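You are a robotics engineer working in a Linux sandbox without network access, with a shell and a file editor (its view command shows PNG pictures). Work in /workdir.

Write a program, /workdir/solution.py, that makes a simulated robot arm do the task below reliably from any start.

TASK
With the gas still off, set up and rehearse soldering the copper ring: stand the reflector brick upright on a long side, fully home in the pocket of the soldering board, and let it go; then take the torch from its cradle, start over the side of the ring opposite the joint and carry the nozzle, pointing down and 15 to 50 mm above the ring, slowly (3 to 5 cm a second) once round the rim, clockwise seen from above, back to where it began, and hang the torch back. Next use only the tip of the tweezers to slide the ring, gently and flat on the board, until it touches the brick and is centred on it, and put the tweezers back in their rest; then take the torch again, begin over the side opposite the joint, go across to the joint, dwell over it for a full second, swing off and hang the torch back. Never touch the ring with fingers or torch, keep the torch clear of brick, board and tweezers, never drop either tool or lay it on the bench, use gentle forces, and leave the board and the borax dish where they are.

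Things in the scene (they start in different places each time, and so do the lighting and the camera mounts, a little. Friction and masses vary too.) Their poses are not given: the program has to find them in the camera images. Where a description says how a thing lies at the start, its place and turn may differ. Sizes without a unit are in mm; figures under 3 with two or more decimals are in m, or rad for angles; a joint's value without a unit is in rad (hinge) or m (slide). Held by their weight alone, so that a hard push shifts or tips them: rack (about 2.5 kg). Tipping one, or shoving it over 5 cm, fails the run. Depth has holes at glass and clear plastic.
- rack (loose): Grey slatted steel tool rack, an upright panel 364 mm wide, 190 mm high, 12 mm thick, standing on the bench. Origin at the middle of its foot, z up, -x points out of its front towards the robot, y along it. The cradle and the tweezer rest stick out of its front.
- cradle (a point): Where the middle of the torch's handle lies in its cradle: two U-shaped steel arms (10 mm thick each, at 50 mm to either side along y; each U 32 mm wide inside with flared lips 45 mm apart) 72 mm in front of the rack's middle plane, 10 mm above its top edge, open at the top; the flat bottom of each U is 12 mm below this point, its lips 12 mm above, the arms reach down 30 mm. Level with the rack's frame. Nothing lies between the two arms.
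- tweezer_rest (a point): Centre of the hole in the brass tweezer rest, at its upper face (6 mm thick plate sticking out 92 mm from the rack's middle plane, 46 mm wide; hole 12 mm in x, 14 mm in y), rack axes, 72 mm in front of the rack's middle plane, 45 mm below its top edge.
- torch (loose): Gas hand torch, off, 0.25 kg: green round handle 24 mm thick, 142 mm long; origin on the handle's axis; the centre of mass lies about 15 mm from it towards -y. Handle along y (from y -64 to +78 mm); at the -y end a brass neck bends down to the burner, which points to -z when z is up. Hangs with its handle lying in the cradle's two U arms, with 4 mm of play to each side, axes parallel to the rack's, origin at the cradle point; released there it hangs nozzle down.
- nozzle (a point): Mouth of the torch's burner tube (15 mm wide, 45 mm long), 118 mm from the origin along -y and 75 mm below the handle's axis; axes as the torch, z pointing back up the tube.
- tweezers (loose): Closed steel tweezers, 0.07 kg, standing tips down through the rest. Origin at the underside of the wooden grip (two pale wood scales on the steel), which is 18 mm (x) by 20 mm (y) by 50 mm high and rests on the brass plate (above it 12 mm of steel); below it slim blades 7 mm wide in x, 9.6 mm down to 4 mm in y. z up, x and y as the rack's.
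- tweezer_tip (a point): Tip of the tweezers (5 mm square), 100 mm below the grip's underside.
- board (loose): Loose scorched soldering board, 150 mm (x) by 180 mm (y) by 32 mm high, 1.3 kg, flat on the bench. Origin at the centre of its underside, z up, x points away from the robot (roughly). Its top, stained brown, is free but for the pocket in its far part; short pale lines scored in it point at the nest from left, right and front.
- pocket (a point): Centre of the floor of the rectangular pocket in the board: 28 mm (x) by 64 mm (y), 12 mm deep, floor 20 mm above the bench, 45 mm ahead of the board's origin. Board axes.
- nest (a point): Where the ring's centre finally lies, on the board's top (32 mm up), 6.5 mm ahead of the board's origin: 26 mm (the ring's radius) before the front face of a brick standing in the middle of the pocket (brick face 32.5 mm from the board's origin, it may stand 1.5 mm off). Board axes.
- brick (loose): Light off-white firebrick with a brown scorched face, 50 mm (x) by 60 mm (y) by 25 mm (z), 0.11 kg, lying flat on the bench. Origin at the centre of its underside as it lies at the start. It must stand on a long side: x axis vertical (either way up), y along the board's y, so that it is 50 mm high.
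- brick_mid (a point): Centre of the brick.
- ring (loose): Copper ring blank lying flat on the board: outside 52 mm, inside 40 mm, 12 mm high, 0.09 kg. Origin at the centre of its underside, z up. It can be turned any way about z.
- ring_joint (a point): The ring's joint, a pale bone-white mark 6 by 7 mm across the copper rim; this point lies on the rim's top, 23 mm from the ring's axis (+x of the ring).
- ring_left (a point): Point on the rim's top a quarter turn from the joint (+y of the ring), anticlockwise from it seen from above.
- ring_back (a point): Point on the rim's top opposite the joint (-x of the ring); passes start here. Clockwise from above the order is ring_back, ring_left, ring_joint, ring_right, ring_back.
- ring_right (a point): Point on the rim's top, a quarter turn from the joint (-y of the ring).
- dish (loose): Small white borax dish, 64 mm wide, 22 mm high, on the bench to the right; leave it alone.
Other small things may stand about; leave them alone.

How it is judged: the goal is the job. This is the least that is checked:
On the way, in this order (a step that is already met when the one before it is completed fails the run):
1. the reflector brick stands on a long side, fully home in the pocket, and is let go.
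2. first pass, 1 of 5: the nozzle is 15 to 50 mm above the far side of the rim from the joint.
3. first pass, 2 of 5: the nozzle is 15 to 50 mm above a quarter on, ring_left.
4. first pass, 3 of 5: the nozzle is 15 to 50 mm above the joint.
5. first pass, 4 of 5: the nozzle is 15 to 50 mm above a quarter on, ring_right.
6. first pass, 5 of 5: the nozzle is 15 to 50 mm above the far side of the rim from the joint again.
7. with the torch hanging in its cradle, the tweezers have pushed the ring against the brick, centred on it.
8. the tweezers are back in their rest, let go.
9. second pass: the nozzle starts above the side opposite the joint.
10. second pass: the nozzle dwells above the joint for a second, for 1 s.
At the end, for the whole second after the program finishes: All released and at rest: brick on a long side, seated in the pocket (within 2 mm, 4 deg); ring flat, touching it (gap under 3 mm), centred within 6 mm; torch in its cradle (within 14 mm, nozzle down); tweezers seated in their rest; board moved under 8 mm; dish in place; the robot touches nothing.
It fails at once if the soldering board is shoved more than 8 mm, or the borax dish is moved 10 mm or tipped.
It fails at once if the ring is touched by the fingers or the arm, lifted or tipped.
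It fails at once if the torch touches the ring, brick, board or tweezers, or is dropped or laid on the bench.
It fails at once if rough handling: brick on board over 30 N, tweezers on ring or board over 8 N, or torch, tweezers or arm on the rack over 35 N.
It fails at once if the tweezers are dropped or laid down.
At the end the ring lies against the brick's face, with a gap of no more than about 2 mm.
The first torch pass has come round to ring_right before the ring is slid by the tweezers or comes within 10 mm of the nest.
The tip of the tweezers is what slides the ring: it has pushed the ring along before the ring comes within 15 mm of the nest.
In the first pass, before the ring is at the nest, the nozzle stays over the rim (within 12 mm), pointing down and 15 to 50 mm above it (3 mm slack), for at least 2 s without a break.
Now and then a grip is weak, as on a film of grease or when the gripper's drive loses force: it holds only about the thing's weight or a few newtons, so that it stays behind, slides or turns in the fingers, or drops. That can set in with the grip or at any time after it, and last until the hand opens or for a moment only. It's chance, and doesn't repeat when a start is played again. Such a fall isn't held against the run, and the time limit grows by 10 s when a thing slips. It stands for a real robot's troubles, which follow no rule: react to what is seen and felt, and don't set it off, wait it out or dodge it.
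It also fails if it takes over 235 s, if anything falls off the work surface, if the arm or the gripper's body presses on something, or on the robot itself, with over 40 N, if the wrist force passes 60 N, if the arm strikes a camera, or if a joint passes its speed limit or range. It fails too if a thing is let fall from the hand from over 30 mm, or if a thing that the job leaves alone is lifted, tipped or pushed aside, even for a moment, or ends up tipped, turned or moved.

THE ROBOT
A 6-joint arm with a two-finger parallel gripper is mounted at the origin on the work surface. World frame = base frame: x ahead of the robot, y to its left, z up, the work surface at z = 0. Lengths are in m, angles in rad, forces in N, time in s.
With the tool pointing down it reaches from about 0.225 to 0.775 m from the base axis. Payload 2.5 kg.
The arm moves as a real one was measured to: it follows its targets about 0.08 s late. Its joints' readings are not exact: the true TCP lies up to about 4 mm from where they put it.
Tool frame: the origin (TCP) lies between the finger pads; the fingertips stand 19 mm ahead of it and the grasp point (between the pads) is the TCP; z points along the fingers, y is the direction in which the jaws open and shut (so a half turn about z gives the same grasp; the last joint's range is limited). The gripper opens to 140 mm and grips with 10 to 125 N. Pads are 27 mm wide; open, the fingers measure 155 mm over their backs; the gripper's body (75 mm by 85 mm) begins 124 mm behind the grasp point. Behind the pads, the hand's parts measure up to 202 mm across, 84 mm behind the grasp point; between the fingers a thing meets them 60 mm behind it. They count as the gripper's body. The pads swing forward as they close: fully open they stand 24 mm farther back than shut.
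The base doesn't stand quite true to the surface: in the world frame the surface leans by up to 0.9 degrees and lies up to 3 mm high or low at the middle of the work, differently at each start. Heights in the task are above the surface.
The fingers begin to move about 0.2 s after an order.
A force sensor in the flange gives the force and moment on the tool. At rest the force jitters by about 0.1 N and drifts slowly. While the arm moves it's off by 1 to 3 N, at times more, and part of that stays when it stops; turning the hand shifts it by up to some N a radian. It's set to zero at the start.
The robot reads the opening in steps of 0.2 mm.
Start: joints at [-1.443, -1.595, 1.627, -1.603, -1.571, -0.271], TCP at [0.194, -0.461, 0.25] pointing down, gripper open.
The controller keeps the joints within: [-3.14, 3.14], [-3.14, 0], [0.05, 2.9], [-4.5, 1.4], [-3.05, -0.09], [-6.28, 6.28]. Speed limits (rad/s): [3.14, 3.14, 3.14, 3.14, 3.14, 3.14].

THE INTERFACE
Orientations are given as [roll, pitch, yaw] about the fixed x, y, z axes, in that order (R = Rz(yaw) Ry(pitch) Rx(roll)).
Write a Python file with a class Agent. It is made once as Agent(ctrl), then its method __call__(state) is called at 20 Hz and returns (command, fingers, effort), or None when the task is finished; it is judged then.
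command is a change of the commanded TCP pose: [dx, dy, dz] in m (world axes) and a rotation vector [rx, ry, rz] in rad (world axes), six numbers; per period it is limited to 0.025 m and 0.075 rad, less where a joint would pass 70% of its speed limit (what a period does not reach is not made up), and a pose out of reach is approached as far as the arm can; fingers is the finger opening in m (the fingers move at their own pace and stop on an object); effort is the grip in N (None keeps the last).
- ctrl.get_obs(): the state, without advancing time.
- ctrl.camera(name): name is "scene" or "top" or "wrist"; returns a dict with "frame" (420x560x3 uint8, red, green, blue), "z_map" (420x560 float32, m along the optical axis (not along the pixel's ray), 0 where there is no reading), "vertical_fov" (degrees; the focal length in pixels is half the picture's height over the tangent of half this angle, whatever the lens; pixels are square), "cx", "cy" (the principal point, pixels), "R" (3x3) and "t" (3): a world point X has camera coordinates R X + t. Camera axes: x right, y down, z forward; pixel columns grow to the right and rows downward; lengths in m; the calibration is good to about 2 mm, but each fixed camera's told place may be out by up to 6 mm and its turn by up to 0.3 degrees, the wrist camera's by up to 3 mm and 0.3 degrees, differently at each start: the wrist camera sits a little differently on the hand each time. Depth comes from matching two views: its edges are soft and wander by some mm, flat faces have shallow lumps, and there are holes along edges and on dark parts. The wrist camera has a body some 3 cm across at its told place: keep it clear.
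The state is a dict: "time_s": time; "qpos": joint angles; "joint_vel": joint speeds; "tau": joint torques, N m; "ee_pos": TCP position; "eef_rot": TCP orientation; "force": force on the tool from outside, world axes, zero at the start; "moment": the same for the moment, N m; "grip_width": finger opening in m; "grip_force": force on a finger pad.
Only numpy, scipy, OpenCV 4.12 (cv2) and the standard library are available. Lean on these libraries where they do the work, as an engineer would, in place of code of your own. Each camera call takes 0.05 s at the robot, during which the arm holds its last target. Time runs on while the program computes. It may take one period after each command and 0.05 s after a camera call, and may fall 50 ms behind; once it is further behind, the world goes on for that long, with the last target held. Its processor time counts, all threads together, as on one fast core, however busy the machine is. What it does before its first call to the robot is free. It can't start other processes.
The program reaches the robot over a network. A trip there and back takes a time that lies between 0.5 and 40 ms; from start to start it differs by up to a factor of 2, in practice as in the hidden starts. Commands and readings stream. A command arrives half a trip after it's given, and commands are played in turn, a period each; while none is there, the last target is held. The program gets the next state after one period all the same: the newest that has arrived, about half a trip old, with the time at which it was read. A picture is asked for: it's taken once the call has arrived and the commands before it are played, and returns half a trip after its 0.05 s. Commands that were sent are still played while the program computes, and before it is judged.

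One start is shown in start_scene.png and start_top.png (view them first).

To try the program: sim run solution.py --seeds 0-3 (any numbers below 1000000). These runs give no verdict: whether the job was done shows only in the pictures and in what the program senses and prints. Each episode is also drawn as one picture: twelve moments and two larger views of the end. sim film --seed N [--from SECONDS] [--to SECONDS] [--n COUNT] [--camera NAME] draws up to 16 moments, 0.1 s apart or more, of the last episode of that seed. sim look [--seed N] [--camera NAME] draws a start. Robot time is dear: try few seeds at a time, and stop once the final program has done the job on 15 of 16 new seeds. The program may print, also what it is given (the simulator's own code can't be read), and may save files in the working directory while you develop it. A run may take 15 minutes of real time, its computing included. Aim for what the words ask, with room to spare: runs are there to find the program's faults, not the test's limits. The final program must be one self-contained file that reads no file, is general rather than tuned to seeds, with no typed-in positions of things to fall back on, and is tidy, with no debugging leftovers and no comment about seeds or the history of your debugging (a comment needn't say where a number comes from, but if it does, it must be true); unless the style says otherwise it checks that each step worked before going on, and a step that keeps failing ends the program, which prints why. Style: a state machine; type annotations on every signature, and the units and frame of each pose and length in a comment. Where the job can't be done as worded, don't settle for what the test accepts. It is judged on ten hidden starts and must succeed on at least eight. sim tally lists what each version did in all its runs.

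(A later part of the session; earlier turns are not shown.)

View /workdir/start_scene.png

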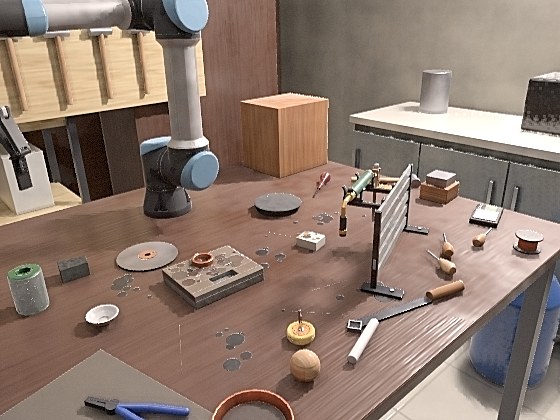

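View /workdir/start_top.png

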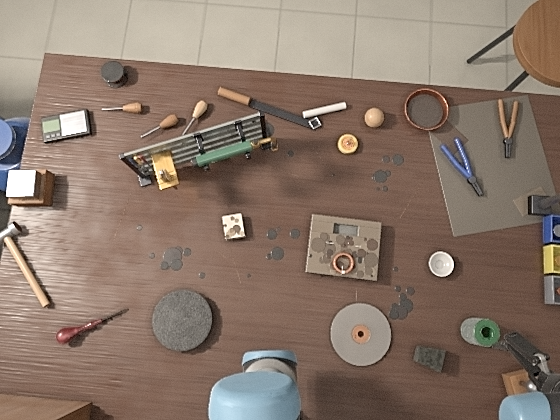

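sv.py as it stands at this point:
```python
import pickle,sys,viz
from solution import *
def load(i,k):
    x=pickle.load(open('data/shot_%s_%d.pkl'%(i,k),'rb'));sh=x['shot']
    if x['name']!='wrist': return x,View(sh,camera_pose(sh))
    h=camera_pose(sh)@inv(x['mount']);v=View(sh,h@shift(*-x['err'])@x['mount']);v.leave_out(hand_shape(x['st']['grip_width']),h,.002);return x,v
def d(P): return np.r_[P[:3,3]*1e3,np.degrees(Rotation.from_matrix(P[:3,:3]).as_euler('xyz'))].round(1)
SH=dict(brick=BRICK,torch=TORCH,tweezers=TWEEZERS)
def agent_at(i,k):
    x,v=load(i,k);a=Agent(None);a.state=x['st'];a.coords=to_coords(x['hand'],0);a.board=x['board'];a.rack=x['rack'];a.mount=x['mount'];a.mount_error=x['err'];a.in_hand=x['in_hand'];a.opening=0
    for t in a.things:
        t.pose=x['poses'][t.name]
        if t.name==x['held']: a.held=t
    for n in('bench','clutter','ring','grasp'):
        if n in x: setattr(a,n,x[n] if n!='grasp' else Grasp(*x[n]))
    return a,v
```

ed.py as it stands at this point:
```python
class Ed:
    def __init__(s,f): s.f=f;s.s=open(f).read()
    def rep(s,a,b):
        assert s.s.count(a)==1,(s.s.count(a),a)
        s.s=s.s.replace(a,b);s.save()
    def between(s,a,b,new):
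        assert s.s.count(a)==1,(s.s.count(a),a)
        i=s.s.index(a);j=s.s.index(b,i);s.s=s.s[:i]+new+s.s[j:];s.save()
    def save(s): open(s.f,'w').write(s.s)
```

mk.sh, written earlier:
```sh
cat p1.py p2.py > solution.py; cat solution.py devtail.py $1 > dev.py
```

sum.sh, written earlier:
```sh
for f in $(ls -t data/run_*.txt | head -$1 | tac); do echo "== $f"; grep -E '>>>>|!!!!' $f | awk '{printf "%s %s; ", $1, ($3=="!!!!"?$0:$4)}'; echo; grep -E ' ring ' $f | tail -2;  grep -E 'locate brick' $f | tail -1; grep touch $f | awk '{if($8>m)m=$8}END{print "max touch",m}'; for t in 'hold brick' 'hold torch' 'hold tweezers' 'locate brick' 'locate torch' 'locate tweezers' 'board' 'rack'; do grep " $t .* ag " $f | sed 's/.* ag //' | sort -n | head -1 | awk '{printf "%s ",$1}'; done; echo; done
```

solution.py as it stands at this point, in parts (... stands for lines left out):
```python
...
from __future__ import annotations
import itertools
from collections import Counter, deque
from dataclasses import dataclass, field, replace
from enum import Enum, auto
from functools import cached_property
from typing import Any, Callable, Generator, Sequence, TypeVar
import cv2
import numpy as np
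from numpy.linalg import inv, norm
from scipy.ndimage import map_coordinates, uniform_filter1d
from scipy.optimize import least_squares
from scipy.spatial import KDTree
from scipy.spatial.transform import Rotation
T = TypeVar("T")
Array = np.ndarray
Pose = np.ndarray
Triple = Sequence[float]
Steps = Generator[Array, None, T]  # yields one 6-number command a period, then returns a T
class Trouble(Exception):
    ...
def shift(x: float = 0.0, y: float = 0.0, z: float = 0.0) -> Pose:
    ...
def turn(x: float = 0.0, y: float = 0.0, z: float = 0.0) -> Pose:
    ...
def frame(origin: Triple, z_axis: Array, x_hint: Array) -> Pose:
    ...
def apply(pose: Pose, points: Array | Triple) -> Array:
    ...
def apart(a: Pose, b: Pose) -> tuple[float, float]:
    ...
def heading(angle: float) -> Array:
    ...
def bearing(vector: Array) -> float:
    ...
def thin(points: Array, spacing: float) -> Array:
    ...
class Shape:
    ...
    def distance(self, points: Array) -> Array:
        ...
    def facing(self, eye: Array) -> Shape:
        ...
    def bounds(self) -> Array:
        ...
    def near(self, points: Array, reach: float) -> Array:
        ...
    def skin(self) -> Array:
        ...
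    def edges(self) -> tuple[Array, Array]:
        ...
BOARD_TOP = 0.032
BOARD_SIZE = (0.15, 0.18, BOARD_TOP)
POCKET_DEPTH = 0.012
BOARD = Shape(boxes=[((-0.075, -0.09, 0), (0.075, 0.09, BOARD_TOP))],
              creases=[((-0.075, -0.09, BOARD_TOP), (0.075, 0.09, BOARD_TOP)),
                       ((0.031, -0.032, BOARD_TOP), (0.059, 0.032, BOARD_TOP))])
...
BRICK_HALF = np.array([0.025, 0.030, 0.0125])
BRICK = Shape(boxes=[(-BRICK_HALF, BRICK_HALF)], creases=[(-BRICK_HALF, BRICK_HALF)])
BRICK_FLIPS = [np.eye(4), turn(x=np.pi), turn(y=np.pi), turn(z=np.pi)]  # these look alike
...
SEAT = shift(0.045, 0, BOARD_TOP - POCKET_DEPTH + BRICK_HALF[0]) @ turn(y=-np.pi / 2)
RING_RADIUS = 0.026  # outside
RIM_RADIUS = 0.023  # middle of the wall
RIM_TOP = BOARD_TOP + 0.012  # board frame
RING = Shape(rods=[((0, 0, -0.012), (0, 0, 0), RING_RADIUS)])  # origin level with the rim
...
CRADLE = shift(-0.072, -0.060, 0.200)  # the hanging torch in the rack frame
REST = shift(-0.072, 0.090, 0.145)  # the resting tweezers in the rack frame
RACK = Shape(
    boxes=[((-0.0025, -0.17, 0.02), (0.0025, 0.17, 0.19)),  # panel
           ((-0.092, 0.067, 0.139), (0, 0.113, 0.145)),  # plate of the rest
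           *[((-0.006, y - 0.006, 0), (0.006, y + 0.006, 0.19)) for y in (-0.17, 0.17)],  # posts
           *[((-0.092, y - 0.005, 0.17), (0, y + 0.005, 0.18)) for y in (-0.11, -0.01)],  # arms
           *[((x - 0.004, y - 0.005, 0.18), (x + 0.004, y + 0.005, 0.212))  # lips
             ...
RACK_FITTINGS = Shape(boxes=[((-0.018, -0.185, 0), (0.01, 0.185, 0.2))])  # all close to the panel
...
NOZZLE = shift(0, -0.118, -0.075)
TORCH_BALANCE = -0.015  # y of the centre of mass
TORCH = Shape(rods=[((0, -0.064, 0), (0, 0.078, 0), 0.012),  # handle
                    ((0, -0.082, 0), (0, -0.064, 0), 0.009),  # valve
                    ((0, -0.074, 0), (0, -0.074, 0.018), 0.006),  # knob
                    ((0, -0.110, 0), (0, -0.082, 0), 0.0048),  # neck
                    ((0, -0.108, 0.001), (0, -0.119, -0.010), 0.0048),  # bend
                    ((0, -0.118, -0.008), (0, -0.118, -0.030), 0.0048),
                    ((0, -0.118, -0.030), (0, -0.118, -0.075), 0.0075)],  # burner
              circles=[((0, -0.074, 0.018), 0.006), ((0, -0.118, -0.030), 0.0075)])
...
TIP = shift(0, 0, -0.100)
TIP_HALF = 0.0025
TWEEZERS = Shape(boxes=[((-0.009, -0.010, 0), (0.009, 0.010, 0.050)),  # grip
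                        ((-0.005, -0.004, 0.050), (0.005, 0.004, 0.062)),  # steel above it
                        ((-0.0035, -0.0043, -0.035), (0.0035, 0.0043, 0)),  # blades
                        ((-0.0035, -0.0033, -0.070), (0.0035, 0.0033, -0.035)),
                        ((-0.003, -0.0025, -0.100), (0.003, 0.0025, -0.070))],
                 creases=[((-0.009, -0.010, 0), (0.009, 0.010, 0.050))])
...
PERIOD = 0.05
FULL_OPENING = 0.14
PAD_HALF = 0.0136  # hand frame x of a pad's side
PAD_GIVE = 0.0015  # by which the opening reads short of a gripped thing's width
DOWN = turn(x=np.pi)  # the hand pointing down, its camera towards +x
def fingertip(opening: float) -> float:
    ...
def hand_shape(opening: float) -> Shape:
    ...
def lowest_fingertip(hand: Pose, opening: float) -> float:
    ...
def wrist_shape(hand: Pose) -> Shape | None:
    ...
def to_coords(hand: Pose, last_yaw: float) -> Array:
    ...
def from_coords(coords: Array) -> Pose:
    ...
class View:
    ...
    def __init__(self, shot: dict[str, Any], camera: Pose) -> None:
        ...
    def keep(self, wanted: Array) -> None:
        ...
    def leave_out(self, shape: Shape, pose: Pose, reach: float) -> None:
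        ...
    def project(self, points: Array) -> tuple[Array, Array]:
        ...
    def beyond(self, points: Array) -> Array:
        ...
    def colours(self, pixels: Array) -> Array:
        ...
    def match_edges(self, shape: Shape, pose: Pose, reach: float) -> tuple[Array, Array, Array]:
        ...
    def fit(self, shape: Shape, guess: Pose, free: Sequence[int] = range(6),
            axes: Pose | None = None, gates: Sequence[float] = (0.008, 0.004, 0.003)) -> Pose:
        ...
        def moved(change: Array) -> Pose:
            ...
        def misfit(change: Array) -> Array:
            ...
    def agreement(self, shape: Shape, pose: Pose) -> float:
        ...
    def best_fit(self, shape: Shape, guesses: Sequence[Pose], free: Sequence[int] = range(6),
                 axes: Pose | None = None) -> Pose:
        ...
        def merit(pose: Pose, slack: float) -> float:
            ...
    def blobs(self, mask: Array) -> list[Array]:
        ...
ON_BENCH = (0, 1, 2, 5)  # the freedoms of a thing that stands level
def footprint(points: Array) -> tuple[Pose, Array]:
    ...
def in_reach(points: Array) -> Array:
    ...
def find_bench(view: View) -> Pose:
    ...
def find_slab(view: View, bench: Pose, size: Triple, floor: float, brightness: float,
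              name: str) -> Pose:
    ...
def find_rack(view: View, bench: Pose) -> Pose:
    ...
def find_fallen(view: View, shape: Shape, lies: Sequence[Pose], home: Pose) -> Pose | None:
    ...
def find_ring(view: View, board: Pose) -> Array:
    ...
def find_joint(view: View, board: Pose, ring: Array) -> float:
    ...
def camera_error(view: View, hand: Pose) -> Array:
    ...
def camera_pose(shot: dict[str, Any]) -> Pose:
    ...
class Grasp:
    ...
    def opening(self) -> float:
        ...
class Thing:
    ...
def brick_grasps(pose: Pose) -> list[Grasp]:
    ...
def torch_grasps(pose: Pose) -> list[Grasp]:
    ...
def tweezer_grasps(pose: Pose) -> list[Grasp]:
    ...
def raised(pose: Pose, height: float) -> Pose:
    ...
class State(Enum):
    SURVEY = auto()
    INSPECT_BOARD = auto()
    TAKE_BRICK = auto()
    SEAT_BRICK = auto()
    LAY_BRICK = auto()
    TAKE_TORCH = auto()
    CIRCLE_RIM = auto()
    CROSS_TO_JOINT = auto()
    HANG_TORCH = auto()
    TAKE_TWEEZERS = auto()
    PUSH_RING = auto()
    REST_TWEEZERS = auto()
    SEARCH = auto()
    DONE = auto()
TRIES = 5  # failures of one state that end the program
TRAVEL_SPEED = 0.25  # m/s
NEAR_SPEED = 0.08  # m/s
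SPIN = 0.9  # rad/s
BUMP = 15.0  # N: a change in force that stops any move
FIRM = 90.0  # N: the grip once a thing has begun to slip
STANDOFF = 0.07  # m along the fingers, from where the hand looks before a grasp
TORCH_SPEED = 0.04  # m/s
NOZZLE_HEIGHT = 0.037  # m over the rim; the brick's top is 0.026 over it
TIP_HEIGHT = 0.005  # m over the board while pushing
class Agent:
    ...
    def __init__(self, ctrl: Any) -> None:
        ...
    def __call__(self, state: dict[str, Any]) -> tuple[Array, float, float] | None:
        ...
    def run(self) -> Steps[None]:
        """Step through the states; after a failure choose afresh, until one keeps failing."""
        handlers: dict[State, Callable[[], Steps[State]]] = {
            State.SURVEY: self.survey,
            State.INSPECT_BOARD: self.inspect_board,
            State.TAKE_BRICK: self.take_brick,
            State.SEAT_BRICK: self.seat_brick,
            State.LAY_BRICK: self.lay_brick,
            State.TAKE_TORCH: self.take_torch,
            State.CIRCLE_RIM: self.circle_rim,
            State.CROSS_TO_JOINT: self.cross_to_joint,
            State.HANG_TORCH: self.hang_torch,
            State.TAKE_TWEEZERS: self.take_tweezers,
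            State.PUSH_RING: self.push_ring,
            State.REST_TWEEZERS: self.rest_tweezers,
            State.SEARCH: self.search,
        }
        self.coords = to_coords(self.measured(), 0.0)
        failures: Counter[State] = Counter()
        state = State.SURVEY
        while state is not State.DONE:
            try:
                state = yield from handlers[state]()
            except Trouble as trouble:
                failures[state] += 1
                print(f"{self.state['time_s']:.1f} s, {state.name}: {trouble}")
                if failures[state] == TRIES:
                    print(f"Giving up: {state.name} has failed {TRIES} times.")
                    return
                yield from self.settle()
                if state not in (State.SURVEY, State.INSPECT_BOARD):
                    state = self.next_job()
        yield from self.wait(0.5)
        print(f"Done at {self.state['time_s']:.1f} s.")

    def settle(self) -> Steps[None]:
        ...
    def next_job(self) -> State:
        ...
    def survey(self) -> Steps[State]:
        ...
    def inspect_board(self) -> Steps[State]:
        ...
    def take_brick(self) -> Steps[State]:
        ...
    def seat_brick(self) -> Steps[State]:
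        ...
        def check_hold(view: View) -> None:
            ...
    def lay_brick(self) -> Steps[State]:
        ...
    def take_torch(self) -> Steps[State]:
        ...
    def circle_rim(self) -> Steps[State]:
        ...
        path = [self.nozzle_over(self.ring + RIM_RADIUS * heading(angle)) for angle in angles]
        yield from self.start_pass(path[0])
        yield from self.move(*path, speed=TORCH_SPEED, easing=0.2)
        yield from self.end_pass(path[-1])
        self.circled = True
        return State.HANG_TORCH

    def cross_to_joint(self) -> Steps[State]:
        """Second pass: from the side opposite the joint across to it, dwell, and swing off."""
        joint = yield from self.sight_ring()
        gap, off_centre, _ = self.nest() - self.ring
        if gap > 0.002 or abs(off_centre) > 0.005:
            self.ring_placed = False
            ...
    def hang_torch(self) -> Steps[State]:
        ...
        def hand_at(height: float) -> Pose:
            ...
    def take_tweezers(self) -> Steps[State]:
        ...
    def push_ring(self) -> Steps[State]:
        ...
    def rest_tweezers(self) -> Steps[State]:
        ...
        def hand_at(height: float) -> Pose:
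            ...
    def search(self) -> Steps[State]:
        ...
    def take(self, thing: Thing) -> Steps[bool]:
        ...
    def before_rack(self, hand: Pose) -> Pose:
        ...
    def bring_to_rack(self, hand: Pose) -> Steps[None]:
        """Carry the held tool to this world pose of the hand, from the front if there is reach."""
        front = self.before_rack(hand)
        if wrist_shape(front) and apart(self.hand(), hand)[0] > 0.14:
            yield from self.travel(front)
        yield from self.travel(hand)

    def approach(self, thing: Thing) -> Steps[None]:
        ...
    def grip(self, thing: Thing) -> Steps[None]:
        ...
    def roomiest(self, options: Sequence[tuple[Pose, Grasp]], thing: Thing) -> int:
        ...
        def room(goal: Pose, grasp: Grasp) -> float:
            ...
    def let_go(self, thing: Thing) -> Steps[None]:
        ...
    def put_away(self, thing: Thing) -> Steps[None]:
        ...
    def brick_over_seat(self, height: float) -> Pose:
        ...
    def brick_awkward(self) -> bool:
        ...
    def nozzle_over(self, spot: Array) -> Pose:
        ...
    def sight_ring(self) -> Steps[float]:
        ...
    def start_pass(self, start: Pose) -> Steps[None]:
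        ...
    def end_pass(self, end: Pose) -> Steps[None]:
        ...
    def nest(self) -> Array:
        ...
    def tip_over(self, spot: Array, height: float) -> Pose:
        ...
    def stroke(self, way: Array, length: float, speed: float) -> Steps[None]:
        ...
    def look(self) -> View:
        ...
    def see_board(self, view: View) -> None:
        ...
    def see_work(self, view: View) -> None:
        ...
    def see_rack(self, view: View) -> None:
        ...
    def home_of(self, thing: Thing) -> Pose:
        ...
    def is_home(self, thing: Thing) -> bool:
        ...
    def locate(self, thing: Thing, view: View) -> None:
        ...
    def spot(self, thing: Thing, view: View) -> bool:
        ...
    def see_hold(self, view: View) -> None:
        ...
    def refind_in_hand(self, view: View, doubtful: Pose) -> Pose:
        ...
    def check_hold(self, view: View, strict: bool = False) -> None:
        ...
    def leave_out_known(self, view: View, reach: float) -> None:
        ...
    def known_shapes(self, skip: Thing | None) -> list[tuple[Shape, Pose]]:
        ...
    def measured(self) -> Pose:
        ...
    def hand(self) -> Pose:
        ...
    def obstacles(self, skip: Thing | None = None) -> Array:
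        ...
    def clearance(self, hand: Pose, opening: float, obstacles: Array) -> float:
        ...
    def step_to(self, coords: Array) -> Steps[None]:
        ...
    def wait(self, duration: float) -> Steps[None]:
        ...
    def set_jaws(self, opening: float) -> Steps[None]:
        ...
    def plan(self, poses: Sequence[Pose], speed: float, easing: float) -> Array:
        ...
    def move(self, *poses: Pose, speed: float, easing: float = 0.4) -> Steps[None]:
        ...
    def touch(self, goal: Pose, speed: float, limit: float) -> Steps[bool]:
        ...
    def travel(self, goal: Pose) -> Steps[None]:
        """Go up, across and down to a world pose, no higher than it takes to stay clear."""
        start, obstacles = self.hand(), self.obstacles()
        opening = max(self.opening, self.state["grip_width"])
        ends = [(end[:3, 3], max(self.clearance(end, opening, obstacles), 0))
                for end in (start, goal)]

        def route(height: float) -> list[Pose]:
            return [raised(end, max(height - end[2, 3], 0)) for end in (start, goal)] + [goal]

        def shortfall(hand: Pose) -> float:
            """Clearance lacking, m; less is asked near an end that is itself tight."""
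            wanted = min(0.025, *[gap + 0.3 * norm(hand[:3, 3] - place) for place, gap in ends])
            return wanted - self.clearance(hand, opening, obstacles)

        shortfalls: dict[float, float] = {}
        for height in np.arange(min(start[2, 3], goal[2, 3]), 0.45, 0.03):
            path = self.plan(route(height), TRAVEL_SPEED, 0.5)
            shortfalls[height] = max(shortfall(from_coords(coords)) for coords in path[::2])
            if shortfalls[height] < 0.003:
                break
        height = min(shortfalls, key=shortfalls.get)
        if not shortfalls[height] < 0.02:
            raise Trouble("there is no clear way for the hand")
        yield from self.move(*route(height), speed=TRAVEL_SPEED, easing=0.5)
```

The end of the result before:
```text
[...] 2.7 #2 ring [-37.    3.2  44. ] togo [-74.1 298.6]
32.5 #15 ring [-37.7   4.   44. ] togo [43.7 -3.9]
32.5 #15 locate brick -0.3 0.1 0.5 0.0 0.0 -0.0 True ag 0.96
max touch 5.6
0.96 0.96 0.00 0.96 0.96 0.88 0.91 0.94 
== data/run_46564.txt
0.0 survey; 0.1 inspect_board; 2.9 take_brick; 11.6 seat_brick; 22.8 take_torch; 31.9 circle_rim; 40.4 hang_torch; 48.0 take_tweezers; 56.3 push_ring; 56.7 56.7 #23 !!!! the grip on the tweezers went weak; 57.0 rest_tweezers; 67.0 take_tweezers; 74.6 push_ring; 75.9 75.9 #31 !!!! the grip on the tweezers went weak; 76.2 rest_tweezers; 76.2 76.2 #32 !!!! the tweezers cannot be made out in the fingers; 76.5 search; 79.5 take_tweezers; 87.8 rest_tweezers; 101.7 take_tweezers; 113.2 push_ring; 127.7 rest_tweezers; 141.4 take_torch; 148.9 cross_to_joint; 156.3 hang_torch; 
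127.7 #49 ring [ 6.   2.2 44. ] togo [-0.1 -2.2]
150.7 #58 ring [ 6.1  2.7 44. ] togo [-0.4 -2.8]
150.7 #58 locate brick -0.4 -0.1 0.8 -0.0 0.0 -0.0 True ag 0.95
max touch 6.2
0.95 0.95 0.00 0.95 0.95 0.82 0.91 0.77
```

```bash
cd /workdir; sed -n '/56.3 /,/67.0 /p' data/run_46564.txt;  python3 - <<'E'
from sv import *
L=pickle.load(open('data/run_46564.pkl','rb'))
print([(round(st['time_s'],2),round(st['grip_force'],1)) for st,c,cur,h in L if 56.5<st['time_s']<57.6],[round(st['grip_force']) for st,c,cur,h in L[::10] if 57.5<st['time_s']<66])
a,v=agent_at(32872,30);ob=a.obstacles();print(d(a.hand()),a.coords,d(a.in_hand))
yaw=np.pi-bearing(-a.in_hand[2,:3]);g=a.rack@shift(z=.125)@REST@turn(z=yaw)@inv(a.in_hand);f=a.before_rack(g);print(d(g),d(f),to_coords(f,a.coords[3]))
for h in(.1,.3):
  p=a.plan([raised(e,max(h-e[2,3],0)) for e in (a.hand(),f)]+[f],.25,.5)
  print([(round(a.clearance(from_coords(c),.02,ob),3),round(norm(apply(from_coords(c),(0,0,-.3246))[:2]),2)) for c in p[::6]])
E
```

```text
56.3 #23 >>>> push_ring
56.7 #23 !!!! the grip on the tweezers went weak
57.0 #23 >>>> rest_tweezers
57.0 #24 hold tweezers 0.5 -0.0 33.4 179.6 0.0 -90.0 ag 0.91 w 14.9 f 93
58.2 #25 hold tweezers 0.3 -0.0 33.5 179.7 0.0 -90.0 ag 0.90 w 14.9 f 93
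58.2 #25 rack 551.0 338.0 5.4 0.4 -0.7 17.0 ag 0.97
59.2 #26 hold tweezers 0.3 -0.0 33.5 179.7 0.0 -90.0 ag 0.91 w 14.9 f 93
59.2 #26 rack 550.9 338.1 5.6 0.4 -0.7 17.0 ag 0.97
61.4 #26 touch False left 0.0 peak 1.3 end [-0.3 -0.3 -1. ]
63.5 #26 touch False left 0.0 peak 1.7 end [0.7 0.2 0.7]
64.8 #26 touch True left 2.6 peak 5.9 end [-0.2 -0.  -0.5]
64.8 #27 hold tweezers 1.5 -0.0 33.5 178.2 0.0 -90.0 ag 0.82 w 14.9 f 94
67.0 #28 rack 551.0 337.9 5.3 0.4 -0.7 17.0 ag 0.99
156.3 #59 >>>> hang_torch
156.3 #60 hold torch -15.4 -0.0 -7.4 -180.0 0.5 -90.0 ag 0.96 w 21.9 f 49
159.2 #61 hold torch -15.3 -0.0 -7.3 -179.8 0.6 -90.0 ag 0.97 w 21.9 f 49
159.2 #61 rack 549.3 338.2 4.7 0.4 -0.7 17.1 ag 0.94
161.8 #61 touch True left 3.4 peak 4.6 end [0.1 0.2 0.6]
161.8 #62 hold torch -15.2 -0.0 -7.4 -179.8 0.6 -90.0 ag 0.98 w 21.9 f 49
163.8 #63 rack 549.8 337.3 4.6 0.4 -0.7 17.0 ag 0.93
163.8 #63 locate torch -0.3 0.7 0.3 0.0 0.0 0.0 True ag 0.97
[(56.53, 38.9), (56.58, 38.9), (56.63, 39.1), (56.68, 21.6), (56.73, 6.0), (56.78, 4.5), (56.83, 93.4), (56.88, 93.4), (56.93, 93.4), (56.98, 93.4), (57.03, 93.4), (57.13, 93.4), (57.18, 93.4), (57.23, 93.4), (57.28, 93.4), (57.33, 93.4), (57.38, 93.4), (57.43, 93.4), (57.48, 93.4), (57.53, 93.4), (57.58, 93.4)] [93, 93, 93, 93, 93, 93, 93, 93, 93, 93, 93, 93, 93, 94, 0, 0]
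[ 419.8  -98.7  108.5 -179.1  -40.4   85.2] [ 0.4198 -0.0987  0.1085  1.4922  0.7041 -0.042 ] [  15.7    0.    39.5 -135.    -0.    90. ]
[ 440.8  334.1  307.4  179.9   44.6 -157. ] [ 348.8  294.8  308.   179.9   44.6 -157. ] [ 0.3488  0.2948  0.308   3.5444  0.3065 -0.7164]
[(0.06, np.float64(0.51)), (0.06, np.float64(0.49)), (0.06, np.float64(0.43)), (0.06, np.float64(0.37)), (0.06, np.float64(0.32)), (0.06, np.float64(0.27)), (-inf, np.float64(0.24)), (-inf, np.float64(0.22)), (-inf, np.float64(0.22)), (0.06, np.float64(0.24)), (0.06, np.float64(0.25))]
[(0.06, np.float64(0.51)), (0.06, np.float64(0.51)), (0.06, np.float64(0.51)), (0.06, np.float64(0.51)), (0.06, np.float64(0.46)), (0.06, np.float64(0.4)), (0.06, np.float64(0.35)), (0.06, np.float64(0.3)), (0.06, np.float64(0.26)), (-inf, np.float64(0.23)), (-inf, np.float64(0.21)), (0.06, np.float64(0.22)), (0.06, np.float64(0.24))]
```

```bash
cd /workdir; python3 - <<'E'
from ed import *
e=Ed('p2.py')
e.between("        def route(height","        def shortfall(",'''        def route(bulge: float, height: float) -> list[Pose]:
            """By way of this height (m), its middle moved `bulge` (m) out from the base."""
            up, over = (raised(end, max(height - end[2, 3], 0)) for end in (start, goal))
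            first = to_coords(up, self.coords[3])
            middle = from_coords((first + to_coords(over, first[3])) / 2)
            return [up, shift(*bulge * heading(bearing(middle[:3, 3]))) @ middle, over, goal]

''')
e.between("        shortfalls: dict","speed=TRAVEL_SPEED, easing=0.5)",'''        least, best = 0.02, None
        heights = np.arange(min(start[2, 3], goal[2, 3]), 0.45, 0.03)
        for way in itertools.starmap(route, itertools.product((0, 0.08), heights)):
            lack = max(shortfall(from_coords(c)) for c in self.plan(way, TRAVEL_SPEED, 0.5)[::2])
            if lack < least:
                least, best = lack, way
            if least < 0.003:
                break
        if best is None:
            raise Trouble("there is no clear way for the hand")
        yield from self.move(*best, ''')
e.between('''        """Carry the held tool to this world pose''',"        yield from self.travel(hand)",'''        """Carry the held tool to this world pose of the hand; an upright hand comes from the front."""
        if hand[2, 2] < -0.9 and apart(self.hand(), hand)[0] > 0.14:
            yield from self.travel(self.before_rack(hand))
''')
E
sh mk.sh inj1.py; python3 - <<'E'
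from sv import *
import time
a,v=agent_at(32872,30)
yaw=np.pi-bearing(-a.in_hand[2,:3]);g=a.rack@shift(z=.125)@REST@turn(z=yaw)@inv(a.in_hand)
t=time.time();print(next(a.bring_to_rack(g)),time.time()-t)
E
cat >> inj1.py <<'E'
_oi2=_inject
_PLANS={32872:[('push_ring',1.0)],0:[('push_ring',7.0)],1:[('cross_to_joint',4.0)]}
def _inject(s,r):
    if s.id is None: return r
    if not hasattr(s,'plan_'): s.plan_=list(_PLANS.get(s.id,_PLANS.get(s.id%2)));s.until=-1;print(s.plan_)
    return _oi2(s,r)
E
sh mk.sh inj1.py; rm data/shot_*; sim run dev.py --seeds 8-10; sh sum.sh 3
```

```text
[ 0.      0.      0.0002  0.     -0.      0.    ] 0.26135778427124023
seed 8: ran (148.47 s, 2.73 s of it while the program computed)
  peaks (forces smoothed over 0.04 s; joint_speed as a share of its limit): {'wrist_N': 4.58, 'joint_speed': 0.42}
  printed:
    id 32872
    [('push_ring', 1.0)]
    56.8 s, PUSH_RING: the grip on the tweezers went weak
    57.1 s, REST_TWEEZERS: the tweezers cannot be made out in the fingers
    57.5 s: the tweezers slid out of the fingers
    71.2 s, REST_TWEEZERS: the grip on the tweezers went weak
    Done at 146.9 s.
seed 9: ran (192.08 s, 12.42 s of it while the program computed)
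  peaks (forces smoothed over 0.04 s; joint_speed as a share of its limit): {'wrist_N': 5.22, 'joint_speed': 0.42}
  printed:
    id 23541
    [('cross_to_joint', 4.0)]
    31.3 s, CIRCLE_RIM: the grip on the torch went weak
    43.9 s, TAKE_TORCH: the grip on the torch went weak
    123.1 s, CROSS_TO_JOINT: the grip on the torch went weak
    123.4 s, HANG_TORCH: the torch cannot be made out in the fingers
    123.9 s: the torch slid out of the fingers
    135.3 s, SEARCH: the torch cannot be found
    149.1 s, SEARCH: the torch cannot be found
    162.8 s, SEARCH: the torch cannot be found
    176.3 s, SEARCH: the torch cannot be found
    189.9 s, SEARCH: the torch cannot be found
    Giving up: SEARCH has failed 5 times.
seed 10: ran (175.31 s, 6.68 s of it while the program computed)
  peaks (forces smoothed over 0.04 s; joint_speed as a share of its limit): {'wrist_N': 5.34, 'joint_speed': 0.44}
  printed:
    id 27414
    [('push_ring', 7.0)]
    12.3 s, TAKE_BRICK: poor grip on the brick: 60 mm, 5 N
    34.6 s, TAKE_TORCH: the torch cannot be seen in the expected place
    89.4 s, PUSH_RING: the grip on the tweezers went weak
    145.7 s, TAKE_TORCH: the grip on the torch went weak
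    Done at 173.8 s.
seed 8 drawn, picture: /workdir/pics/film_27_8.png
seed 9 drawn, picture: /workdir/pics/film_27_9.png
seed 10 drawn, picture: /workdir/pics/film_27_10.png
3 run
== data/run_32872.txt
0.0 survey; 0.1 inspect_board; 2.7 take_brick; 10.9 seat_brick; 21.9 take_torch; 30.9 circle_rim; 39.9 hang_torch; 47.3 take_tweezers; 55.5 push_ring; 56.8 56.8 #23 !!!! the grip on the tweezers went weak; 57.1 rest_tweezers; 57.1 57.1 #24 !!!! the tweezers cannot be made out in the fingers; 57.5 search; 60.5 take_tweezers; 68.4 rest_tweezers; 71.2 71.2 #29 !!!! the grip on the tweezers went weak; 71.5 rest_tweezers; 82.5 take_tweezers; 93.9 push_ring; 110.1 rest_tweezers; 123.6 take_torch; 131.1 cross_to_joint; 139.0 hang_torch; 
110.1 #43 ring [ 6.5  0.9 44. ] togo [ 0.6 -0.8]
132.8 #52 ring [ 6.4  2.2 44. ] togo [ 0.3 -2. ]
132.8 #52 locate brick -0.4 0.2 -0.2 -0.1 0.0 0.0 True ag 0.95
max touch 5.8
0.95 0.97 0.01 0.95 0.94 0.82 0.91 0.79 
== data/run_27414.txt
0.0 survey; 0.1 inspect_board; 2.8 take_brick; 12.3 12.3 #3 !!!! poor grip on the brick: 60 mm, 5 N; 12.6 take_brick; 19.1 seat_brick; 31.3 take_torch; 34.6 34.6 #13 !!!! the torch cannot be seen in the expected place; 35.0 search; 37.9 take_torch; 45.7 hang_torch; 51.0 take_torch; 57.9 circle_rim; 66.5 hang_torch; 73.8 take_tweezers; 82.1 push_ring; 89.4 89.4 #34 !!!! the grip on the tweezers went weak; 89.7 rest_tweezers; 103.2 take_tweezers; 110.8 push_ring; 125.2 rest_tweezers; 138.4 take_torch; 145.7 145.7 #55 !!!! the grip on the torch went weak; 146.0 hang_torch; 151.6 take_torch; 158.5 cross_to_joint; 165.9 hang_torch; 
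125.2 #47 ring [ 6.7  2.5 44. ] togo [-0.5 -2.2]
160.0 #63 ring [ 6.7  2.9 44. ] togo [-0.7 -2.3]
160.0 #63 locate brick -0.4 0.6 0.6 0.6 0.0 0.0 True ag 0.95
max touch 6.2
0.96 0.96 0.79 0.95 0.28 0.86 0.92 0.90 
== data/run_23541.txt
0.0 survey; 0.1 inspect_board; 2.8 take_brick; 10.9 seat_brick; 21.9 take_torch; 31.3 circle_rim; 31.3 31.3 #14 !!!! the grip on the torch went weak; 31.6 hang_torch; 37.3 take_torch; 43.9 43.9 #21 !!!! the grip on the torch went weak; 44.2 hang_torch; 49.9 take_torch; 57.0 circle_rim; 65.9 hang_torch; 73.4 take_tweezers; 81.7 push_ring; 98.0 rest_tweezers; 111.2 take_torch; 118.8 cross_to_joint; 123.1 123.1 #52 !!!! the grip on the torch went weak; 123.4 hang_torch; 123.4 123.4 #53 !!!! the torch cannot be made out in the fingers; 123.9 search; 135.3 135.3 #56 !!!! the torch cannot be found; 136.5 search; 149.1 149.1 #59 !!!! the torch cannot be found; 150.1 search; 162.8 162.8 #62 !!!! the torch cannot be found; 163.8 search; 176.3 176.3 #65 !!!! the torch cannot be found; 177.5 search; 189.9 189.9 #68 !!!! the torch cannot be found; 
98.0 #43 ring [ 7.4  1.7 44. ] togo [ 0.8 -1.2]
120.4 #52 ring [ 7.3  2.5 44. ] togo [ 0.5 -2.1]
120.4 #52 locate brick -0.2 0.4 -1.3 -0.1 0.0 -0.0 True ag 0.96
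max touch 5.7
0.96 0.00 0.87 0.95 0.96 0.78 0.92 0.95
```

```bash
cd /workdir; grep -B3 -A12 '34.6 #13 !!' data/run_27414.txt; python3 - <<'E'
from sv import *
for i,ts in((23541,(31.3,43.9)),(27414,(12.3-2.4,89.4,145.7)),(32872,(71.2,))):
  L=pickle.load(open('data/run_%d.pkl'%i,'rb'))
  for t in ts: print(i,t,[round(st['grip_force']) for st,c,cur,h in L if t-.6<st['time_s']<t+1.0])
r=[]
x,v=load(27414,13);y,_=load(27414,14);im=viz.up(viz.rgb(x['shot']),2)
for q in v.project(np.vstack([apply(y['rack']@CRADLE,TORCH.skin[::5]),apply(y['rack'],RACK.edges[0])]))[0]: cv2.circle(im,tuple(((q+.5)*2-.5).round().astype(int)),1,(255,0,0),-1)
print(d(x['rack']),d(y['rack']),d(inv(y['rack']@CRADLE)@x['poses']['torch']))
x,v=load(23541,54)
cv2.imwrite('m.png',np.hstack([im,viz.up(viz.rgb(x['shot']),2)]))
E
```

View /workdir/m.png

```text
31.3 #12 >>>> take_torch
34.6 #13 rack 575.5 269.2 0.3 0.7 0.5 16.0 ag 0.93
34.6 #13 locate torch 522.5 193.6 202.4 0.7 0.5 16.3 False ag 0.28
34.6 #13 !!!! the torch cannot be seen in the expected place
35.0 #13 >>>> search
37.9 #14 >>>> take_torch
40.6 #15 locate torch 517.0 223.5 200.7 2.1 0.9 18.3 False ag 0.96
42.7 #15 touch False left 0.0 peak 0.7 end [-0.1 -0.   0.5]
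44.0 #16 hold torch -15.5 0.0 -8.2 -179.9 -0.6 -90.0 ag 0.97 w 21.9 f 49
44.7 #17 hold torch -15.5 0.0 -7.8 -179.9 -0.5 -90.0 ag 0.96 w 21.9 f 49
45.7 #17 >>>> hang_torch
45.7 #18 hold torch -15.6 0.0 -7.8 -179.9 -0.7 -90.0 ag 0.97 w 21.9 f 49
46.5 #19 hold torch -15.5 0.0 -7.7 -179.9 -0.7 -90.0 ag 0.97 w 21.9 f 49
46.5 #19 rack 575.6 268.6 1.1 0.7 0.5 16.1 ag 0.91
49.0 #19 touch True left 3.4 peak 4.6 end [0.5 0.  0. ]
49.0 #20 hold torch -15.6 0.0 -7.9 -179.9 -0.5 -90.0 ag 0.97 w 21.9 f 49
23541 31.3 [49, 49, 49, 49, 49, 49, 49, 49, 49, 49, 49, 49, 24, 21, 19, 94, 94, 94, 94, 94, 94, 94, 94, 94, 94, 94, 94, 94, 94, 94]
23541 43.9 [49, 49, 49, 49, 49, 49, 49, 49, 49, 49, 31, 22, 21, 95, 94, 94, 94, 94, 94, 94, 94, 94, 94, 94, 94, 94, 94, 94, 94]
27414 9.9 [0, 0, 0, 0, 0, 4, 30, 30, 30, 30, 30, 9, 5, 5, 5, 5, 5, 5, 5, 5, 5, 5, 5, 5, 5, 5, 5, 0, 0, 0, 0, 0]
27414 89.4 [39, 39, 39, 39, 39, 39, 39, 39, 39, 39, 39, 0, 0, 0, 0, 0, 0, 0, 88, 88, 88, 88, 88, 88, 88, 88]
27414 145.7 [49, 49, 49, 49, 49, 49, 49, 49, 49, 49, 33, 22, 20, 94, 94, 94, 94, 94, 94, 94, 94, 94, 94, 94, 94, 94, 94, 94, 94, 94]
32872 71.2 [40, 40, 40, 40, 40, 40, 40, 40, 40, 40, 31, 8, 93, 94, 94, 94, 94, 94, 94, 94, 94, 94, 94, 94, 94, 94, 94, 94, 94, 94]
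[572.5 273.2   2.5   0.7   0.5  16.3] [575.5 269.2   0.3   0.7   0.5  16. ] [-1.4  4.3  2.2  0.   0.   0.4]
```

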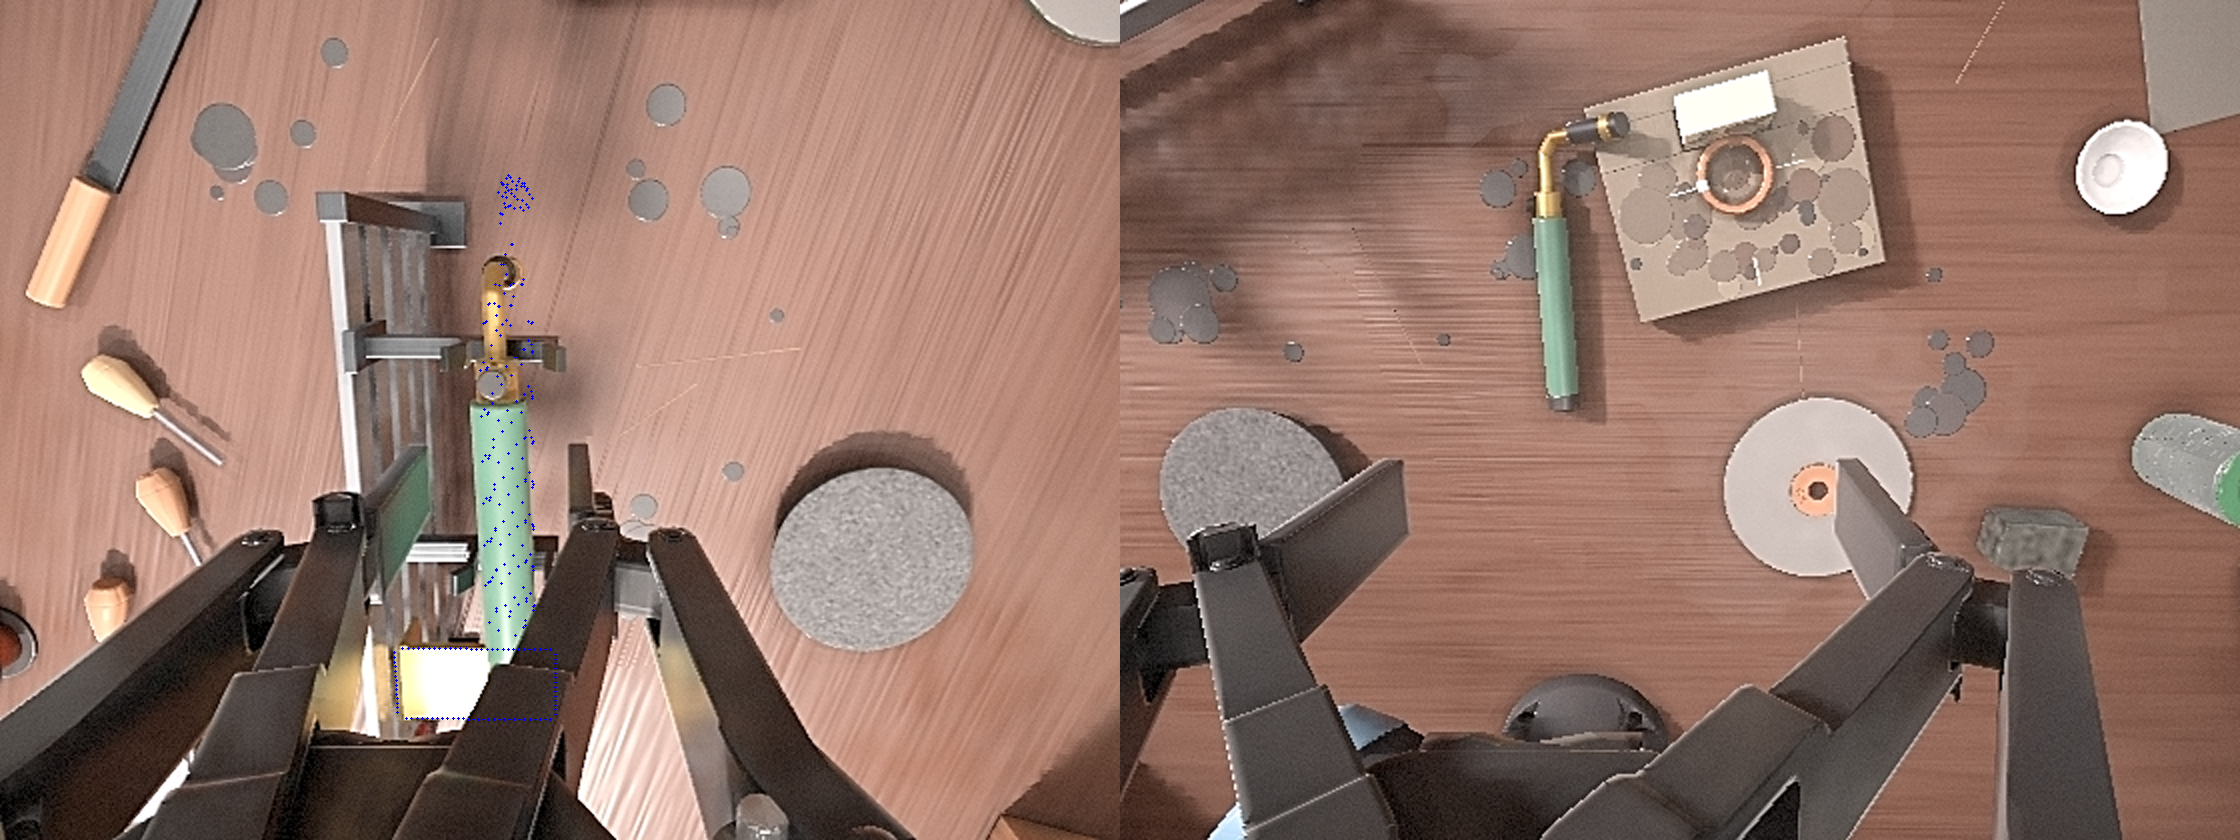

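```bash
cd /workdir; sim film --seed 10 --from 3 --to 22 --n 16 --camera scene; sim film --seed 10 --from 3 --to 22 --n 12 --camera top; head -30 data/run_27414.txt; python3 - <<'E'
from sv import *
L=pickle.load(open('data/run_27414.pkl','rb'))
for st,c,cur,h in L[::6]:
    if 2.8<st['time_s']<25: print(round(st['time_s'],2),c.round(3),st['force'].round(1))
E
```

```text
picture: /workdir/pics/part_0_10.png
picture: /workdir/pics/part_1_10.png
0.0 #-1 >>>> survey
0.1 #1 >>>> inspect_board
2.8 #2 board 526.3 -163.1 -1.0 0.5 0.9 15.2 ag 0.94
2.8 #2 ring [-39.5   9.8  44. ] togo [ 25.2 296.3]
2.8 #2 >>>> take_brick
6.8 #3 locate brick 466.0 137.3 14.0 -1.5 0.6 -70.3 False ag 0.97
8.8 #3 touch False left 0.0 peak 0.9 end [ 0.  -0.1  0.2]
10.4 #3 touch False left 0.0 peak 0.2 end [ 0.  -0.1 -0. ]
12.3 #3 !!!! poor grip on the brick: 60 mm, 5 N
12.6 #3 >>>> take_brick
14.1 #4 locate brick 465.8 137.3 14.0 -1.1 0.7 -70.2 False ag 0.97
16.1 #4 touch False left 0.0 peak 1.0 end [-0.3 -0.4  0. ]
17.4 #5 hold brick 0.1 0.0 17.5 -180.0 45.6 0.0 ag 0.96 w 58.6 f 30
18.1 #6 hold brick 0.2 0.0 17.7 -180.0 45.6 0.0 ag 0.96 w 58.6 f 30
19.1 #6 >>>> seat_brick
19.1 #7 hold brick 0.2 0.0 17.6 -180.0 45.4 0.0 ag 0.96 w 58.6 f 30
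24.0 #8 hold brick -0.1 0.0 17.6 -180.0 45.7 0.0 ag 0.96 w 58.6 f 30
24.0 #8 board 527.2 -162.3 -1.6 0.5 0.9 15.3 ag 0.92
25.2 #9 hold brick -0.2 0.0 17.7 -180.0 45.6 0.0 ag 0.96 w 58.6 f 30
25.2 #9 board 527.3 -162.0 -1.5 0.6 1.0 15.2 ag 0.98
25.9 #10 hold brick -0.2 0.0 17.7 -180.0 45.5 0.0 ag 0.96 w 58.6 f 30
25.9 #10 board 527.4 -162.0 -1.5 0.6 0.9 15.3 ag 0.99
29.4 #10 touch True left 2.8 peak 6.2 end [ 0.2 -0.1  1.1]
29.4 #11 hold brick -0.1 0.0 17.5 -180.0 45.0 0.0 ag 0.96 w 58.6 f 30
31.3 #12 board 526.9 -162.1 -1.9 0.6 0.9 15.2 ag 0.99
31.3 #12 locate brick -0.4 0.3 0.3 0.3 0.0 -0.0 True ag 0.95
31.3 #12 >>>> take_torch
34.6 #13 rack 575.5 269.2 0.3 0.7 0.5 16.0 ag 0.93
34.6 #13 locate torch 522.5 193.6 202.4 0.7 0.5 16.3 False ag 0.28
34.6 #13 !!!! the torch cannot be seen in the expected place
4.28 [ 0.497 -0.169  0.146  0.229  0.028  0.018] [ 0.9 -2.5  0.1]
4.58 [ 0.516 -0.138  0.137  0.037  0.123  0.051] [-0.6 -4.1 -0.2]
4.88 [ 0.538 -0.105  0.127 -0.176  0.228  0.087] [ 0.4 -0.7  0.1]
5.17 [ 0.559 -0.071  0.117 -0.388  0.332  0.124] [-0.8 -1.2 -0.7]
5.47 [ 0.557 -0.034  0.107 -0.601  0.437  0.161] [ 0.6 -1.6 -0.2]
5.78 [ 0.533  0.004  0.096 -0.813  0.542  0.198] [-0.   0.   0.1]
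6.08 [ 0.51   0.042  0.086 -1.025  0.647  0.234] [-1.3  0.4  1.4]
6.38 [ 0.49   0.075  0.078 -1.207  0.737  0.266] [-0.2  1.   0. ]
6.67 [ 0.487  0.08   0.076 -1.235  0.751  0.27 ] [-0.2  0.4  1.5]
7.03 [ 0.486  0.082  0.073 -1.236  0.749  0.273] [-0.2  0.4  1.7]
7.33 [ 0.482  0.097  0.057 -1.238  0.743  0.286] [-0.   1.   2.3]
7.62 [ 0.476  0.113  0.04  -1.239  0.742  0.287] [-0.6  0.7  1.9]
7.92 [ 0.473  0.121  0.032 -1.239  0.742  0.287] [-1.   0.4  1.6]
8.22 [ 0.472  0.121  0.031 -1.239  0.742  0.287] [-1.   0.7  1.9]
8.53 [ 0.471  0.125  0.027 -1.239  0.742  0.287] [-0.7  0.4  1.7]
8.82 [ 0.47   0.126  0.026 -1.239  0.742  0.287] [-0.8  0.5  2. ]
9.12 [ 0.47   0.126  0.026 -1.239  0.742  0.287] [-0.8  0.7  2.3]
9.43 [ 0.47   0.126  0.026 -1.239  0.742  0.287] [-0.8  0.6  2.2]
9.72 [ 0.47   0.126  0.026 -1.239  0.742  0.287] [-1.4  0.2  5.7]
10.03 [ 0.47   0.126  0.026 -1.239  0.742  0.287] [-0.8  0.7  2.2]
10.32 [ 0.47   0.126  0.026 -1.239  0.742  0.287] [-0.7  0.8  2.1]
10.62 [ 0.47   0.126  0.026 -1.239  0.742  0.287] [-0.6  0.9  2.2]
10.93 [ 0.47   0.126  0.026 -1.239  0.742  0.287] [-1.4  0.8  1.9]
11.22 [ 0.47   0.126  0.026 -1.239  0.742  0.287] [-1.5  0.6  1.8]
11.53 [ 0.472  0.123  0.041 -1.239  0.742  0.287] [-0.6  0.6  0.4]
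11.82 [ 0.474  0.116  0.076 -1.239  0.742  0.287] [-1.  -0.9 -1.7]
12.12 [ 0.476  0.113  0.09  -1.239  0.742  0.287] [-0.1  0.5  1.5]
12.43 [ 0.476  0.113  0.09  -1.239  0.742  0.287] [-0.3  0.7  1.6]
13.43 [ 0.477  0.11   0.089 -1.239  0.742  0.287] [-0.5  1.3  1.6]
13.73 [ 0.487  0.082  0.077 -1.239  0.742  0.287] [-0.3  0.4  0.8]
14.03 [ 0.488  0.079  0.075 -1.239  0.742  0.287] [-0.1  0.7  2.1]
14.38 [ 0.487  0.084  0.071 -1.237  0.743  0.287] [-0.9  0.9  2.1]
14.68 [ 0.48   0.099  0.054 -1.233  0.746  0.285] [-0.4  1.5  1.6]
14.98 [ 0.474  0.115  0.038 -1.233  0.746  0.284] [-0.3  0.7  1. ]
15.28 [ 0.472  0.121  0.032 -1.233  0.746  0.284] [-0.4  1.   1.5]
15.58 [ 0.472  0.122  0.031 -1.233  0.746  0.284] [-0.4  0.3  1.8]
15.88 [ 0.47   0.126  0.027 -1.233  0.746  0.284] [-0.2  0.   1.2]
16.18 [ 0.47   0.126  0.026 -1.233  0.746  0.284] [-0.7  0.1  1.7]
16.48 [ 0.47   0.126  0.026 -1.233  0.746  0.284] [-1.   0.4  1.5]
16.78 [ 0.47   0.126  0.026 -1.233  0.746  0.284] [-1.   0.4  1.4]
17.08 [ 0.47   0.126  0.026 -1.233  0.746  0.284] [-1.1 -0.6  5.3]
17.38 [ 0.47   0.126  0.026 -1.233  0.746  0.284] [-0.9 -0.7  5.6]
17.8 [ 0.47   0.126  0.032 -1.233  0.746  0.284] [-0.2  0.8  0.1]
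18.1 [ 0.47   0.126  0.034 -1.233  0.746  0.284] [-0.9  0.4  0.2]
18.45 [ 0.47   0.126  0.043 -1.233  0.746  0.284] [-1.4  0.7 -0.1]
18.75 [ 0.471  0.126  0.07  -1.233  0.746  0.284] [-0.5  1.4 -0.3]
19.05 [ 0.471  0.126  0.076 -1.233  0.746  0.284] [-0.9  0.8  0.5]
21.08 [ 0.472  0.123  0.077 -1.216  0.74   0.273] [-0.8  1.2  0.7]
21.38 [ 0.481  0.095  0.079 -1.071  0.688  0.174] [-1.1  0.2  0.2]
21.68 [ 0.491  0.062  0.082 -0.894  0.624  0.054] [-0.9  2.2 -1.2]
21.98 [ 0.501  0.029  0.085 -0.718  0.56  -0.066] [-1.3 -0.5 -1.1]
22.28 [ 0.512 -0.004  0.088 -0.541  0.496 -0.187] [ 1.3 -0.7 -1.3]
22.58 [ 0.522 -0.037  0.091 -0.364  0.433 -0.307] [ 0.2 -0.9 -3.2]
22.88 [ 0.533 -0.071  0.093 -0.188  0.369 -0.427] [ 0.9 -1.1 -2.2]
23.18 [ 0.543 -0.104  0.096 -0.011  0.305 -0.548] [ 2.  -1.6 -2.1]
23.48 [ 0.554 -0.137  0.099  0.164  0.242 -0.667] [ 2.6 -2.1 -1.9]
23.78 [ 0.559 -0.155  0.101  0.26   0.207 -0.732] [ 3.  -2.2 -2. ]
24.13 [ 0.559 -0.155  0.101  0.262  0.207 -0.734] [ 2.5 -2.2 -1.2]
24.43 [ 0.56  -0.155  0.094  0.262  0.207 -0.733] [ 2.5 -2.  -0.9]
24.73 [ 0.56  -0.154  0.082  0.264  0.207 -0.73 ] [ 3.4 -2.4 -1.4]
```

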